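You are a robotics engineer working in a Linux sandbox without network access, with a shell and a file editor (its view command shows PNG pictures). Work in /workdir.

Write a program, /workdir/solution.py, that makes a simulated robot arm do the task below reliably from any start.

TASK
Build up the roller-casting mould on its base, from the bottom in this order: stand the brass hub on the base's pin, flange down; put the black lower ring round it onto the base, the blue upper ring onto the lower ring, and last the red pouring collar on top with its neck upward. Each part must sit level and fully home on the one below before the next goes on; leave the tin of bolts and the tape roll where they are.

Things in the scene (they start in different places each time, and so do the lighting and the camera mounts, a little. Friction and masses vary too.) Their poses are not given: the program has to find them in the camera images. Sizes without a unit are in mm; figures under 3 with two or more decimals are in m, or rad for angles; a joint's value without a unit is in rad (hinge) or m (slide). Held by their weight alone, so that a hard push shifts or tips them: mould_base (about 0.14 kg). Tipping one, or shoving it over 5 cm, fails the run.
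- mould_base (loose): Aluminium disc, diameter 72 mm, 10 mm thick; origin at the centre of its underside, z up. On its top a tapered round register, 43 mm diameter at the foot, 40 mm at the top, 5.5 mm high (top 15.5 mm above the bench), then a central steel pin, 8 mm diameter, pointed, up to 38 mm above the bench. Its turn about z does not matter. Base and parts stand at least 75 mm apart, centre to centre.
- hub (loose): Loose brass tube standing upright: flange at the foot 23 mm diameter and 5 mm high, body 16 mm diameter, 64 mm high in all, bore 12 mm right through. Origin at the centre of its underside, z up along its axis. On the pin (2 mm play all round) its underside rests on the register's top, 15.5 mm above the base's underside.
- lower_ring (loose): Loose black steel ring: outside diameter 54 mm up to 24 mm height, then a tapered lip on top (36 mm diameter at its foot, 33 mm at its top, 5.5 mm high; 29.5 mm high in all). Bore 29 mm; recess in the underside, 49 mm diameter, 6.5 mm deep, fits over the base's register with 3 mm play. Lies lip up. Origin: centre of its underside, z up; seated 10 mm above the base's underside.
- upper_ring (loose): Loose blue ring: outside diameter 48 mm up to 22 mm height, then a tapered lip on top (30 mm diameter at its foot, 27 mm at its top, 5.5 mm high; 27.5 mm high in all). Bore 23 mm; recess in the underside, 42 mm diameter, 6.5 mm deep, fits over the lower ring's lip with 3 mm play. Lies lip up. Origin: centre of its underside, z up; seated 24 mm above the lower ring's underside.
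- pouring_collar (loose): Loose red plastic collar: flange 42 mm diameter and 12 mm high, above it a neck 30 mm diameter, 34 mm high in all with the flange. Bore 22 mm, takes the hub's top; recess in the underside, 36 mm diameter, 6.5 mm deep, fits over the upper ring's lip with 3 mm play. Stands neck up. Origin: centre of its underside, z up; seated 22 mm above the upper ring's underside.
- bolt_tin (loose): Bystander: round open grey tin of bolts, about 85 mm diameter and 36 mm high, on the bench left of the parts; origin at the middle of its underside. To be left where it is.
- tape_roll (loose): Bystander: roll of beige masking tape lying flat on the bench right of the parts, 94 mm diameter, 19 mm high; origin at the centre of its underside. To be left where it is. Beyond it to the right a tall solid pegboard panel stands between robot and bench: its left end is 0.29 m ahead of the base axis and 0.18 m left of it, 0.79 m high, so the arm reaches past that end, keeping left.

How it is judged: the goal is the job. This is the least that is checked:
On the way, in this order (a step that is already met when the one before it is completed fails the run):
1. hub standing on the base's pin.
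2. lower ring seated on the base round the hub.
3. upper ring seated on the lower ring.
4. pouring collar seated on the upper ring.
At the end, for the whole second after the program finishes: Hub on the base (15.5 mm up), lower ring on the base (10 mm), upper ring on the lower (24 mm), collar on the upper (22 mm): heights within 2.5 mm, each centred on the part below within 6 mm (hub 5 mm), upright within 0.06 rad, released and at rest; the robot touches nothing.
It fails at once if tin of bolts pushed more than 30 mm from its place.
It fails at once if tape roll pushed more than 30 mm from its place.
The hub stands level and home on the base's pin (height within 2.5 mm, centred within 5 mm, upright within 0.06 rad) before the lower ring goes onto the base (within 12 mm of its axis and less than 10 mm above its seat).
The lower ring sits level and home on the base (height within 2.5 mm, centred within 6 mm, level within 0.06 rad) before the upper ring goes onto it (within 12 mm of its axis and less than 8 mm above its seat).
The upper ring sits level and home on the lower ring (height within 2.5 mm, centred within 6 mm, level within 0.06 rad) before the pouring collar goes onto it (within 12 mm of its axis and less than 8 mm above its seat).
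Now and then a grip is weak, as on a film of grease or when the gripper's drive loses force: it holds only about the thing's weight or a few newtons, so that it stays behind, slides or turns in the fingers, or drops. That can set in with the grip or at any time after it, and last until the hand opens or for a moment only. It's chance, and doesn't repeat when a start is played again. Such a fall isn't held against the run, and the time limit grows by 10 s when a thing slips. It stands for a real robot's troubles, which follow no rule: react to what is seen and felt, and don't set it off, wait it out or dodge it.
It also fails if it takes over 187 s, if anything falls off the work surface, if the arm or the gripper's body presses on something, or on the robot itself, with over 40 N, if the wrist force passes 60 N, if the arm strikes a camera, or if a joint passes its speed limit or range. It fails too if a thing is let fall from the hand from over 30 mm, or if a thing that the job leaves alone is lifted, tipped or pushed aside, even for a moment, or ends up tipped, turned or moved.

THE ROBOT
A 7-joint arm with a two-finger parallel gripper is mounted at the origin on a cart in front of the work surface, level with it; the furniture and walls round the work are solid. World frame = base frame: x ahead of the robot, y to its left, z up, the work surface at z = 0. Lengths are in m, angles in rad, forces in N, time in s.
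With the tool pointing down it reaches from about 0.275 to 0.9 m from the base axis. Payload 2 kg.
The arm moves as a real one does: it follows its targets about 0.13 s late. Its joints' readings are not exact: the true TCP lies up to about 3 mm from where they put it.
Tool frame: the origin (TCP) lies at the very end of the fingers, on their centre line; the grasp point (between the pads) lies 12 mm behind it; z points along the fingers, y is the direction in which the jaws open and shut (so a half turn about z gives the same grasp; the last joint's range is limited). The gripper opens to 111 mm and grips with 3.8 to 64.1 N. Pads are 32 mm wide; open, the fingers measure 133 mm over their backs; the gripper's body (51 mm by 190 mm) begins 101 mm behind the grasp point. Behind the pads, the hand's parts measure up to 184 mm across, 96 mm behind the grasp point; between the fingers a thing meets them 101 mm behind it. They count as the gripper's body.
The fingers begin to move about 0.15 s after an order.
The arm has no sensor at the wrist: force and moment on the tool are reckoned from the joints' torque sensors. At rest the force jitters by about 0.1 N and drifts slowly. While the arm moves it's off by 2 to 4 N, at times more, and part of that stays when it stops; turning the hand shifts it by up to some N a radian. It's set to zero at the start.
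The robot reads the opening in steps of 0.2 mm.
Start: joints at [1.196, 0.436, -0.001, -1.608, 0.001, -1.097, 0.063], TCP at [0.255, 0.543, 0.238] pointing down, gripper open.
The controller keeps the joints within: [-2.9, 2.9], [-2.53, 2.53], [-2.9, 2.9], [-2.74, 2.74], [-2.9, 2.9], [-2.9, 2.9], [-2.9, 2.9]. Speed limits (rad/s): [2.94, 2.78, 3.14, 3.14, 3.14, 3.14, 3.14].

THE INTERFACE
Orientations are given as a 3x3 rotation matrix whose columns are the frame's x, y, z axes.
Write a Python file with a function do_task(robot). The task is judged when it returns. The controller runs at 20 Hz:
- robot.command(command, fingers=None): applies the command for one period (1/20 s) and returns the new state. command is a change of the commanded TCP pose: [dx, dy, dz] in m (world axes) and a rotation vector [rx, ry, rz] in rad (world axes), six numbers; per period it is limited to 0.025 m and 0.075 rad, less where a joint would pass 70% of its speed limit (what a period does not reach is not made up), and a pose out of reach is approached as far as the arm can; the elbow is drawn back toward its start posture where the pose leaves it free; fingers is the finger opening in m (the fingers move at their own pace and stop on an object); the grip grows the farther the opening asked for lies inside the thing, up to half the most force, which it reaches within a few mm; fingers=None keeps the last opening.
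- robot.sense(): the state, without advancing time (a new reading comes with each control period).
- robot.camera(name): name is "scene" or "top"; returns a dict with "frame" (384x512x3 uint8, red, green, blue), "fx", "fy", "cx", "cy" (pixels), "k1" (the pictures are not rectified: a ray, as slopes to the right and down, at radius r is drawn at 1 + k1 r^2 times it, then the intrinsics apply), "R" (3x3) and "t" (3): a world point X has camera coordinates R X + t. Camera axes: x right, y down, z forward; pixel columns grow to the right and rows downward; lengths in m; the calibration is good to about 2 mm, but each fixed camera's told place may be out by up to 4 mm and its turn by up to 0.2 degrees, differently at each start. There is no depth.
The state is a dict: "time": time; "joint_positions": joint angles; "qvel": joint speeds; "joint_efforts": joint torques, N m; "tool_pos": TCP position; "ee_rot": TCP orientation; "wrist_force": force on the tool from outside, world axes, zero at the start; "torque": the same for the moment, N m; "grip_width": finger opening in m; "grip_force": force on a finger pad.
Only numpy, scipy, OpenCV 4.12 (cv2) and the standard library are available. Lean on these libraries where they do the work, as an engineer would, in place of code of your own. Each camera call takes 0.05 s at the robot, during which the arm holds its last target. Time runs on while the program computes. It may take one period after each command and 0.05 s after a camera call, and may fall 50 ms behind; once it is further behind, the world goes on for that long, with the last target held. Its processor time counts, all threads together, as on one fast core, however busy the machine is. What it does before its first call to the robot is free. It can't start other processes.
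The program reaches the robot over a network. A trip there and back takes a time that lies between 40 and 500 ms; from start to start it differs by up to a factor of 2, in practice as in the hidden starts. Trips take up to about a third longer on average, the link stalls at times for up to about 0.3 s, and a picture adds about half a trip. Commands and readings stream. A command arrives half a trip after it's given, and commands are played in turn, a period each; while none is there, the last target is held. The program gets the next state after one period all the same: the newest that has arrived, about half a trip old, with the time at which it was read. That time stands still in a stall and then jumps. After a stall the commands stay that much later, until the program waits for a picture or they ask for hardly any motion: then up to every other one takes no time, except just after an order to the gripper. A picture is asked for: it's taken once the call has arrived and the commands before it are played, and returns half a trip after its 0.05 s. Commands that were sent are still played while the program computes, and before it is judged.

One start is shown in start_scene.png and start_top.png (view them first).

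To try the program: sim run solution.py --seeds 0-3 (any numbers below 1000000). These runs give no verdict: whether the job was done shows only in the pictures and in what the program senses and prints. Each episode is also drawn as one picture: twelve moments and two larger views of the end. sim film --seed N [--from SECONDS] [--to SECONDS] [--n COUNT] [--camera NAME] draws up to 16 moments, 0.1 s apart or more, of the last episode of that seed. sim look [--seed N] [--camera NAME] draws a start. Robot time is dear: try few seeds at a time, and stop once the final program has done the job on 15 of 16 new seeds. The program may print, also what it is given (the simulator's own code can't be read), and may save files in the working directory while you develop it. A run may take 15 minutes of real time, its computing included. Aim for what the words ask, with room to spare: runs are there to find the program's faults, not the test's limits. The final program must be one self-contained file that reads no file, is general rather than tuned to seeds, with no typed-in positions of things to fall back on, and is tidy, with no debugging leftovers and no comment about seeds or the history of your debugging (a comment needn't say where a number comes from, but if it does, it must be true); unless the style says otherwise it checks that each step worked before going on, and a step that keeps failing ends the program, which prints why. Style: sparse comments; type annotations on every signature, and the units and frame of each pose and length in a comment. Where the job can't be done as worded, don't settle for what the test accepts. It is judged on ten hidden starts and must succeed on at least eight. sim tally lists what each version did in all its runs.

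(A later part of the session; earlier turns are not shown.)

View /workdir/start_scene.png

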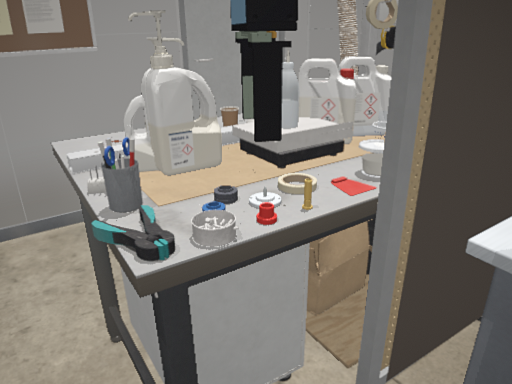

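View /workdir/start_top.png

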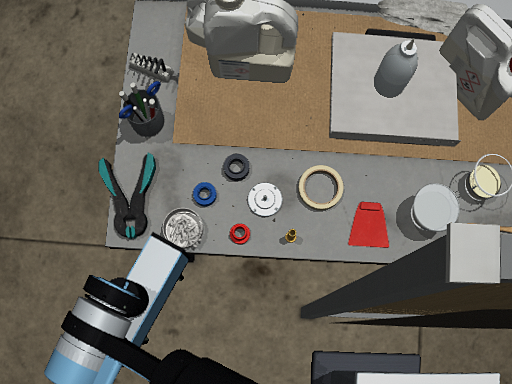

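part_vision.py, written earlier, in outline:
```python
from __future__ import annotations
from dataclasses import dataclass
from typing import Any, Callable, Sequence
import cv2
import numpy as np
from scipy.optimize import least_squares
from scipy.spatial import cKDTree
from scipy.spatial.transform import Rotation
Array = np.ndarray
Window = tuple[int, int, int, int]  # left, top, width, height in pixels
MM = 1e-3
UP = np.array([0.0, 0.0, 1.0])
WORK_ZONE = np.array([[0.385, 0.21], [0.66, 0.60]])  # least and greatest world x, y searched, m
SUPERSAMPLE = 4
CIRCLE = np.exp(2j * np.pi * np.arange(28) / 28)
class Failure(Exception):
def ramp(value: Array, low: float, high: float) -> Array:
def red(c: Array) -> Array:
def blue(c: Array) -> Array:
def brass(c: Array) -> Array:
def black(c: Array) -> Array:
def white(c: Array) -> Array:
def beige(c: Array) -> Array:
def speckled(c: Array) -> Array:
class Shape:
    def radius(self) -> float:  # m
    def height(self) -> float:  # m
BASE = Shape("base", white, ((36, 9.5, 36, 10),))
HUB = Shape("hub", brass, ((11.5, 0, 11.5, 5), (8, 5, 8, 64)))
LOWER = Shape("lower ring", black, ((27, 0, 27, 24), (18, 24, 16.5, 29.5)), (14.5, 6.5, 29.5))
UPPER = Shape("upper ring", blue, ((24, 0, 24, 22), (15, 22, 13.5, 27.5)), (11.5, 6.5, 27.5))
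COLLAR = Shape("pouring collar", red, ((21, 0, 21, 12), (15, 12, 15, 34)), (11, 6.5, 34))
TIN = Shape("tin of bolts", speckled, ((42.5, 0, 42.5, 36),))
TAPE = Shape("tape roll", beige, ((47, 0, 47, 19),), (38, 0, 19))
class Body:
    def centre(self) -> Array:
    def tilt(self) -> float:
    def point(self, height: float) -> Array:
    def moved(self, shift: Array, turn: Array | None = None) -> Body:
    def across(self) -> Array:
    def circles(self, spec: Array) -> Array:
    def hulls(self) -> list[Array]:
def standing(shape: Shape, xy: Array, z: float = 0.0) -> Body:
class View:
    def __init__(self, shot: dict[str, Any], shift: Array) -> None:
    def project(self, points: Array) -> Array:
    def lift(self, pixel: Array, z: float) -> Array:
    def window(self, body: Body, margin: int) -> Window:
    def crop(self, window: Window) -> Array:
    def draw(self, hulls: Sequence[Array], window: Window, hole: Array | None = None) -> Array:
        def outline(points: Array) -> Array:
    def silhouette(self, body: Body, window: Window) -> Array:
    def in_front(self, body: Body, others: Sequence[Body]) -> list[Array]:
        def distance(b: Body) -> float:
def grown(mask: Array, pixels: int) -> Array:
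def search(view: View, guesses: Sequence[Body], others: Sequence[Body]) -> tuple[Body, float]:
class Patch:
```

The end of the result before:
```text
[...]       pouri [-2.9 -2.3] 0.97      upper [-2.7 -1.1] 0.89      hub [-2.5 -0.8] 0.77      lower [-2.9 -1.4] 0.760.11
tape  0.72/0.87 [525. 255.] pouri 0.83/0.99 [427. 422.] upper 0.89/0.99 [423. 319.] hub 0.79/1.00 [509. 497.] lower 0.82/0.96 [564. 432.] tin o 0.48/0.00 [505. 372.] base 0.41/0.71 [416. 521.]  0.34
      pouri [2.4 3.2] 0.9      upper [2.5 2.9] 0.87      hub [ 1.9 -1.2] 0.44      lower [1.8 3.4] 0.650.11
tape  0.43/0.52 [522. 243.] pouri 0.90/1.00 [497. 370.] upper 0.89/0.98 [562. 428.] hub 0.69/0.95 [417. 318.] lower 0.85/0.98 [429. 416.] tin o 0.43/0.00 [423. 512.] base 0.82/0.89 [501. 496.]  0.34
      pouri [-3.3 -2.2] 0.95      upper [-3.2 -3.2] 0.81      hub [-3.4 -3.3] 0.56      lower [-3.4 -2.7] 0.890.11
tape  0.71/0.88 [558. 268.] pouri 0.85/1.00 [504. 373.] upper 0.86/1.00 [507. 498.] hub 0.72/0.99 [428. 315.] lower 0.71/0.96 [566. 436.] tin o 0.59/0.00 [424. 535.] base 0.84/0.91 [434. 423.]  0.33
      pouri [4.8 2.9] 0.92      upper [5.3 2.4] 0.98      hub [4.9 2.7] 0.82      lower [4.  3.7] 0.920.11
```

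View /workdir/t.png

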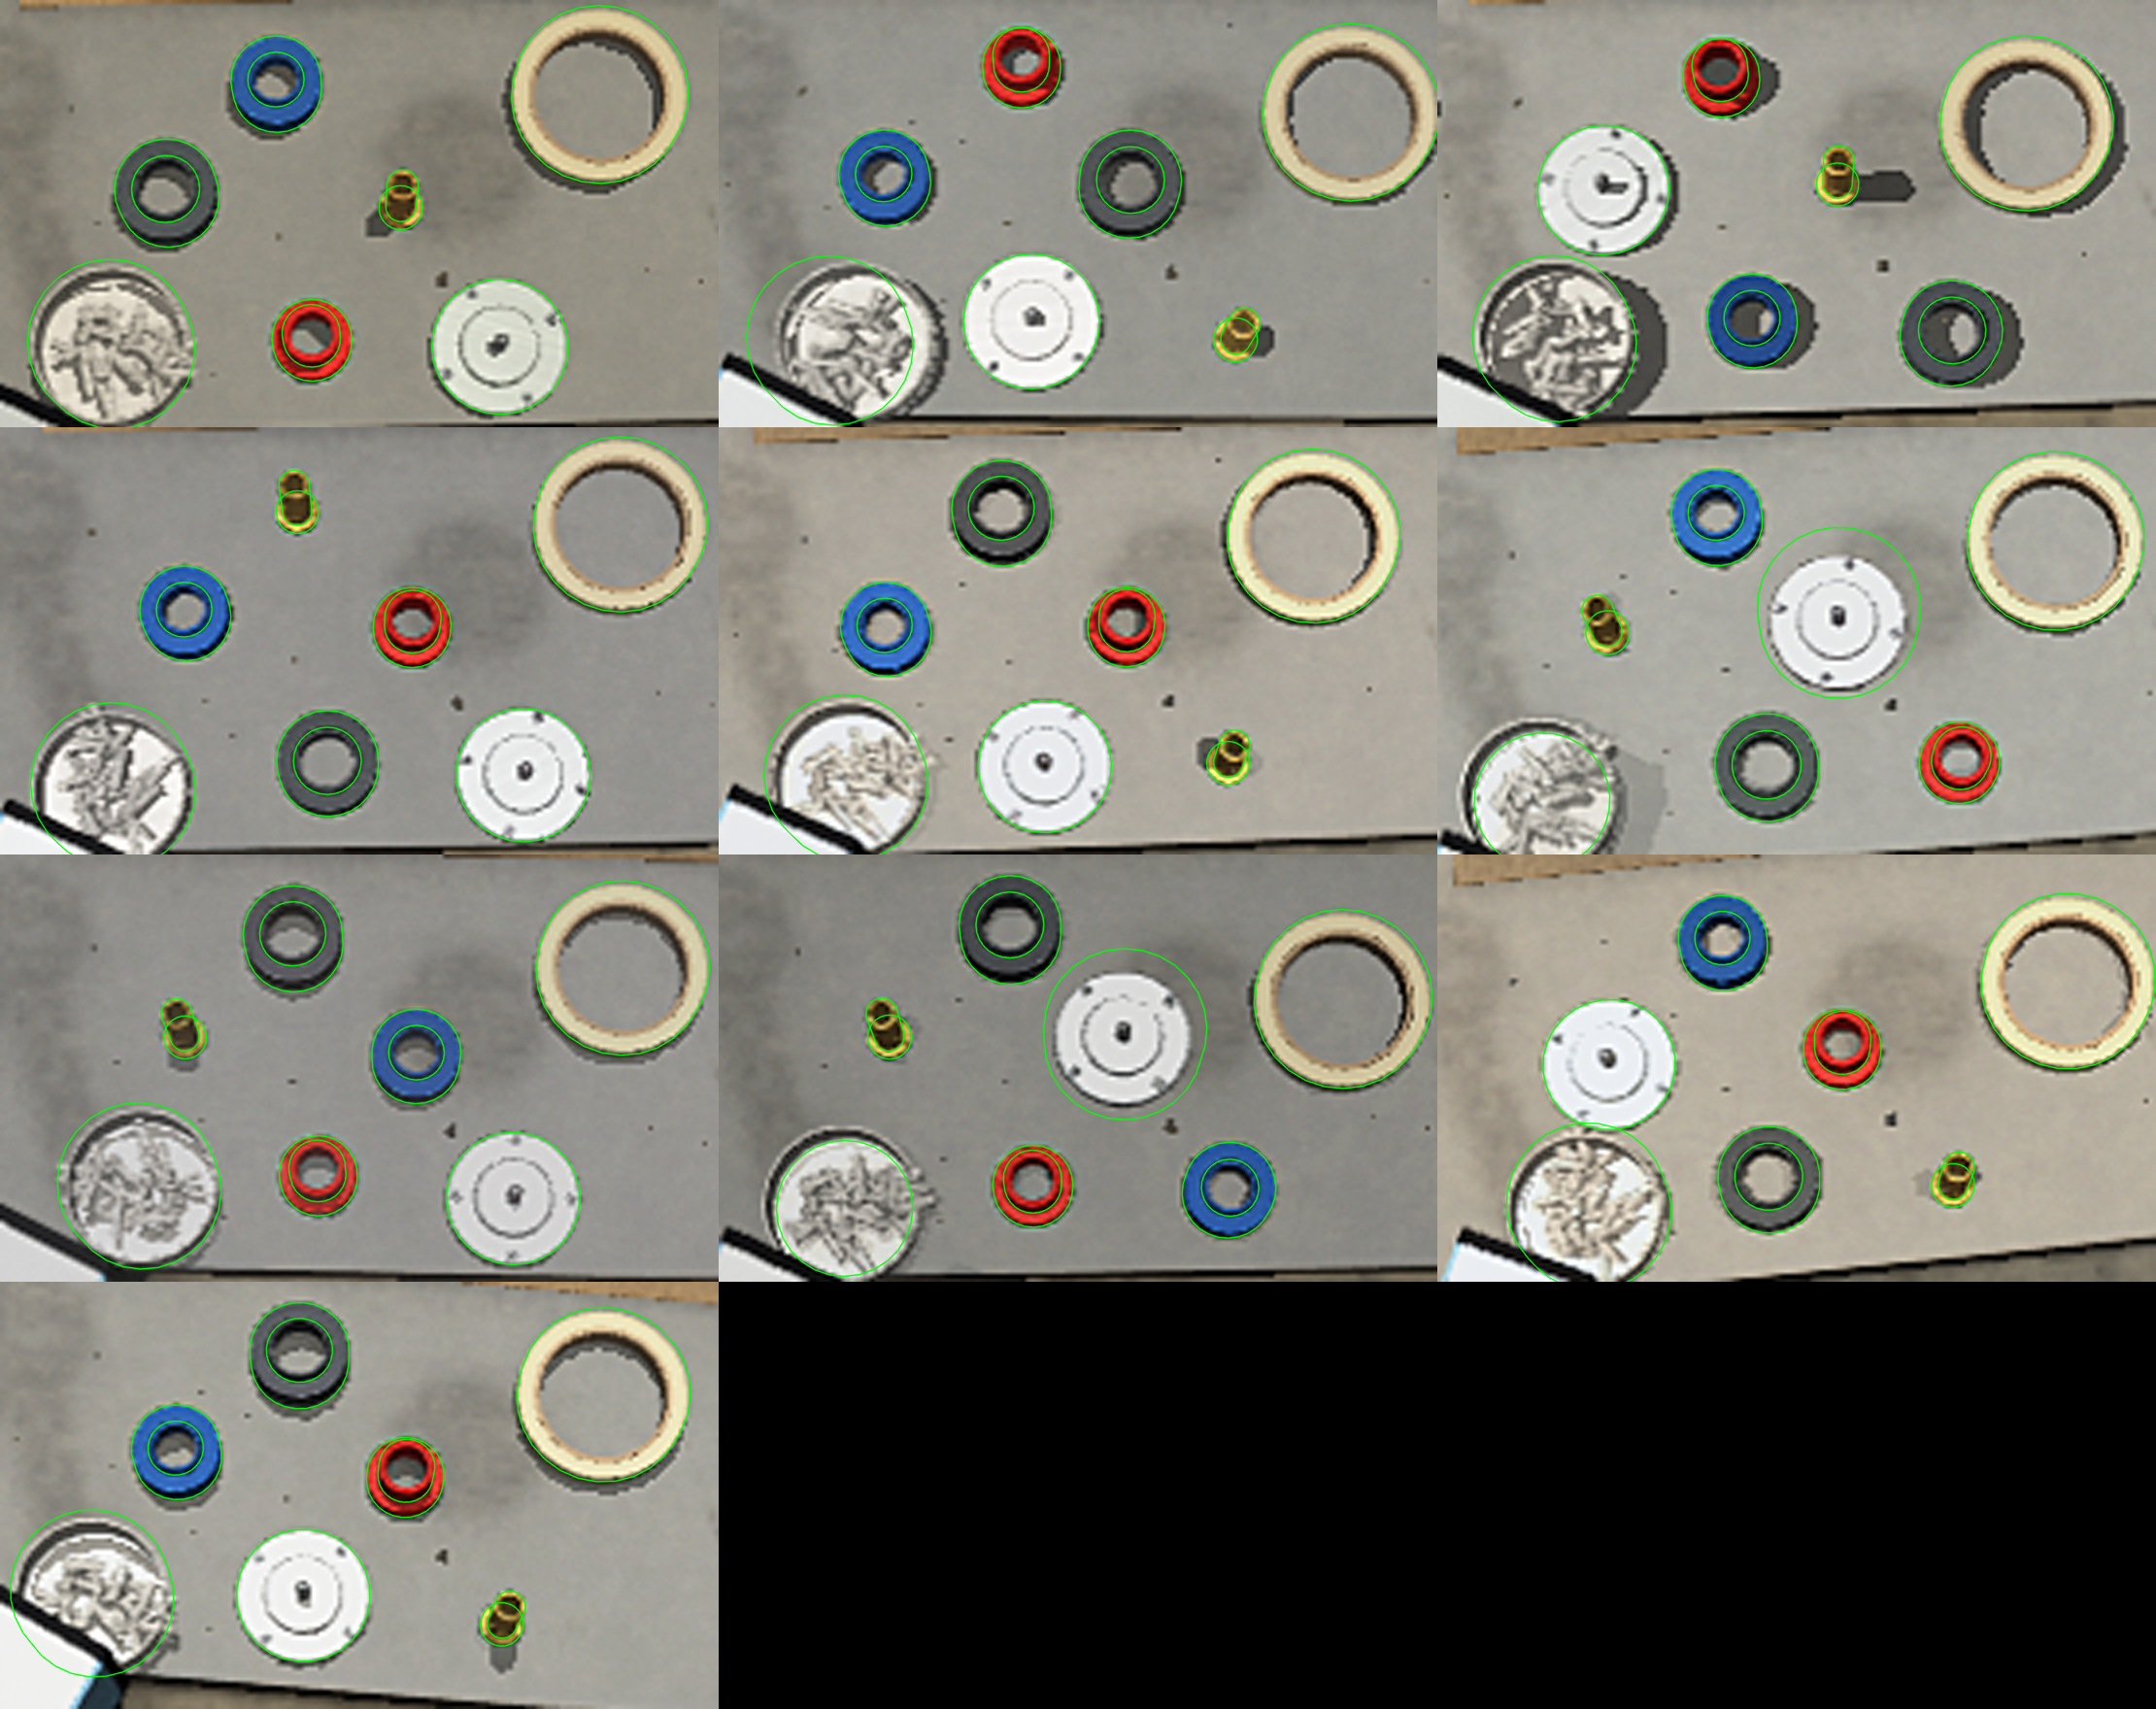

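View /workdir/s.png

```bash
cd /workdir; cat > st.py <<'E'
import pickle,glob
from part_vision import *
np.set_printoptions(precision=2,suppress=True,linewidth=200)
for f in sorted(glob.glob('data/start*.pkl')):
    d=pickle.load(open(f,'rb')); top=View(d['top'],np.zeros(3)); sc=View(d['scene'],np.zeros(3))
    b,s=search(top,[standing(HUB,WORK_ZONE.mean(0))],[])
    for v in(top,sc):
        b2=b if v is top else fit(b,[Patch(sc,b,[],9)],sc.rotation[:2]*.01,[])[0]
        w=v.window(b2,3);m=v.silhouette(b2,w)>.99; fr=v.shot['frame'].astype(float)
        dark=np.percentile(fr.min(-1),.5); bench=np.median(fr[v.zone>0],0)
        p=v.project(np.array([.66,.4,0])).astype(int)
        for dk in (0,dark):
            c=(fr-dk+1)/(bench-dk); h=c[w[1]:w[1]+w[3],w[0]:w[0]+w[2]][m]; cb=c[p[1]-2:p[1]+3,p[0]-8:p[0]+8].reshape(-1,3)
            y=lambda c:(c[:,1]-c[:,2])/c.max(1)
            print('top' if v is top else 'sce',int(dk),np.percentile(y(h),[10,50]),np.percentile(y(cb),[50,97]),end=' | ')
    print()
E
python3 st.py
```

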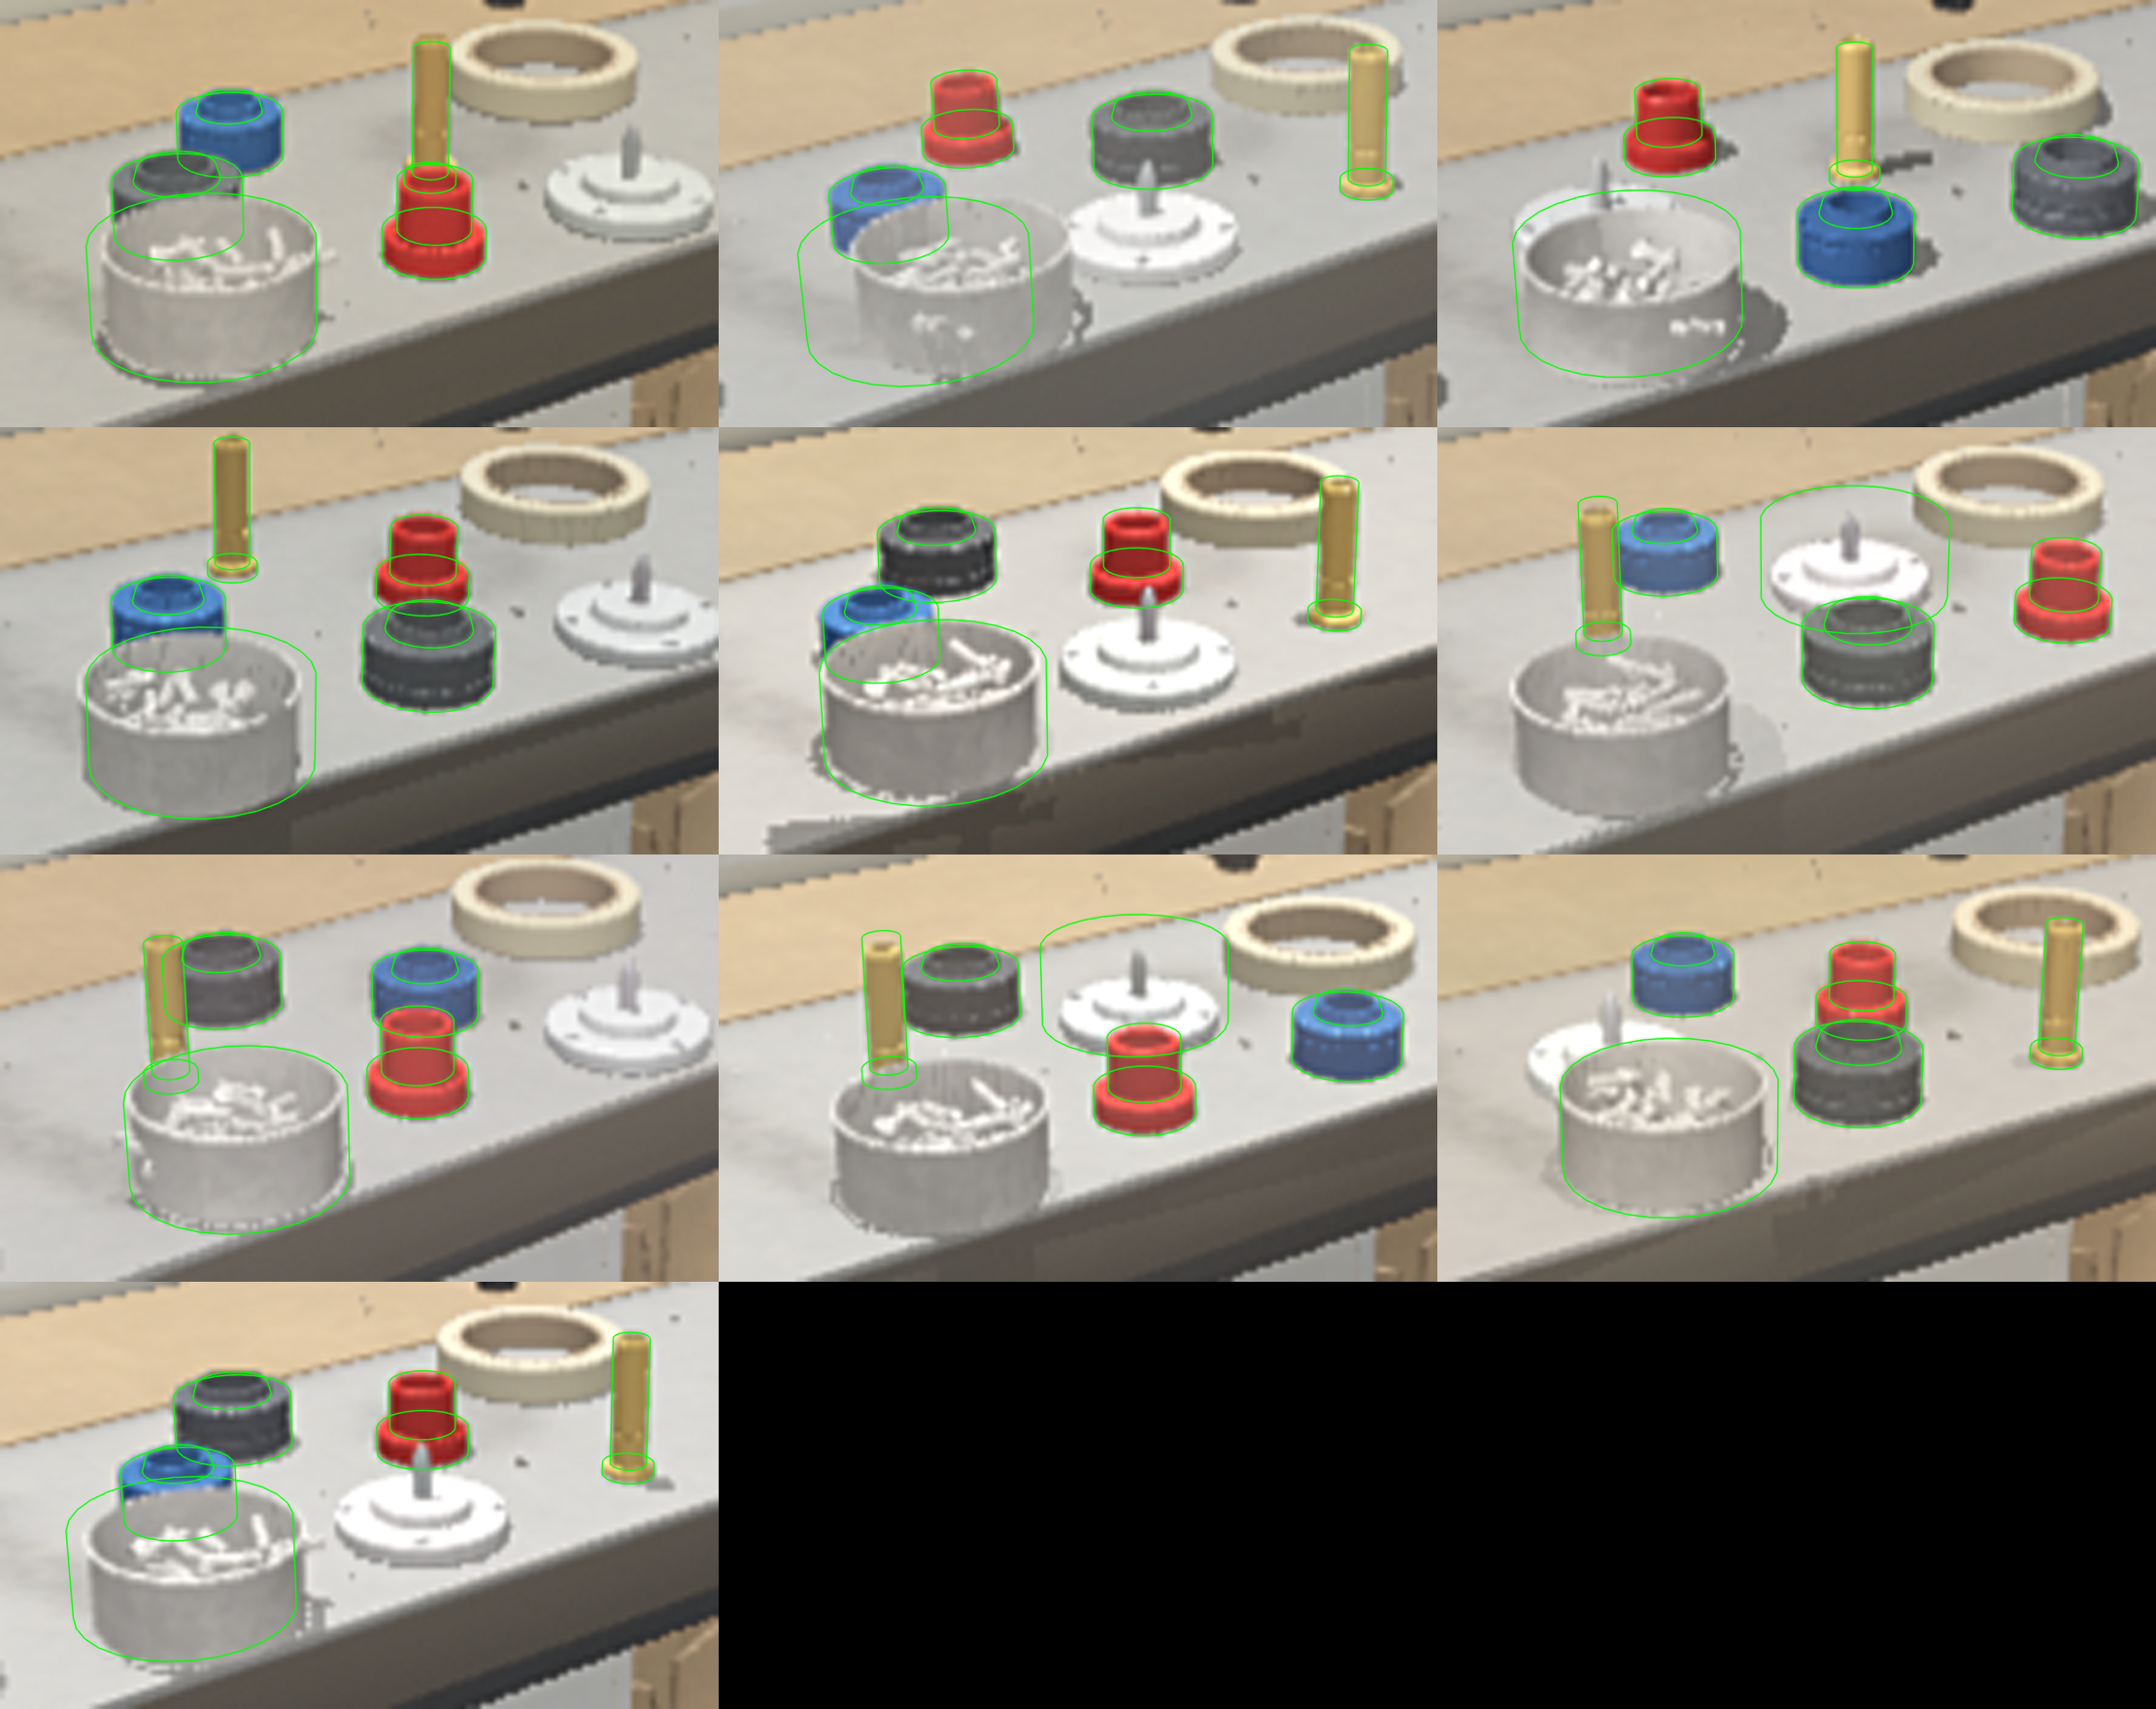

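```text
top 0 [0.31 0.36] [0.21 0.22] | top 4 [0.33 0.38] [0.22 0.23] | sce 0 [0.13 0.29] [0.13 0.14] | sce 28 [0.16 0.36] [0.15 0.16] | 
top 0 [0.27 0.4 ] [0.21 0.22] | top 7 [0.29 0.42] [0.22 0.23] | sce 0 [0.25 0.27] [0.12 0.13] | sce 42 [0.34 0.36] [0.15 0.16] | 
top 0 [0.36 0.39] [0.21 0.22] | top 2 [0.37 0.4 ] [0.21 0.23] | sce 0 [0.3  0.31] [0.13 0.14] | sce 27 [0.34 0.36] [0.16 0.17] | 
top 0 [0.33 0.38] [0.21 0.22] | top 5 [0.35 0.42] [0.22 0.23] | sce 0 [0.24 0.32] [0.14 0.34] | sce 25 [0.28 0.39] [0.16 0.42] | 
top 0 [0.33 0.41] [0.17 0.18] | top 0 [0.33 0.41] [0.17 0.18] | sce 0 [0.24 0.35] [0.14 0.14] | sce 22 [0.27 0.41] [0.15 0.16] | 
top 0 [0.33 0.4 ] [0.19 0.21] | top 2 [0.33 0.42] [0.2  0.21] | sce 0 [0.   0.29] [0.13 0.14] | sce 26 [0.   0.35] [0.15 0.16] | 
top 0 [0.19 0.28] [0.2  0.22] | top 5 [0.21 0.3 ] [0.21 0.22] | sce 0 [-0.   0.3] [0.14 0.22] | sce 38 [-0.   0.4] [0.18 0.27] | 
top 0 [0.37 0.43] [0.21 0.22] | top 0 [0.37 0.43] [0.21 0.22] | sce 0 [-0.01  0.28] [0.12 0.17] | sce 36 [-0.01  0.37] [0.15 0.2 ] | 
top 0 [0.27 0.39] [0.15 0.16] | top 1 [0.28 0.39] [0.15 0.16] | sce 0 [0.2  0.29] [0.13 0.14] | sce 42 [0.29 0.39] [0.16 0.18] | 
top 0 [0.31 0.4 ] [0.2  0.21] | top 3 [0.31 0.42] [0.2  0.21] | sce 0 [0.22 0.33] [0.13 0.14] | sce 27 [0.28 0.41] [0.15 0.16] |
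```

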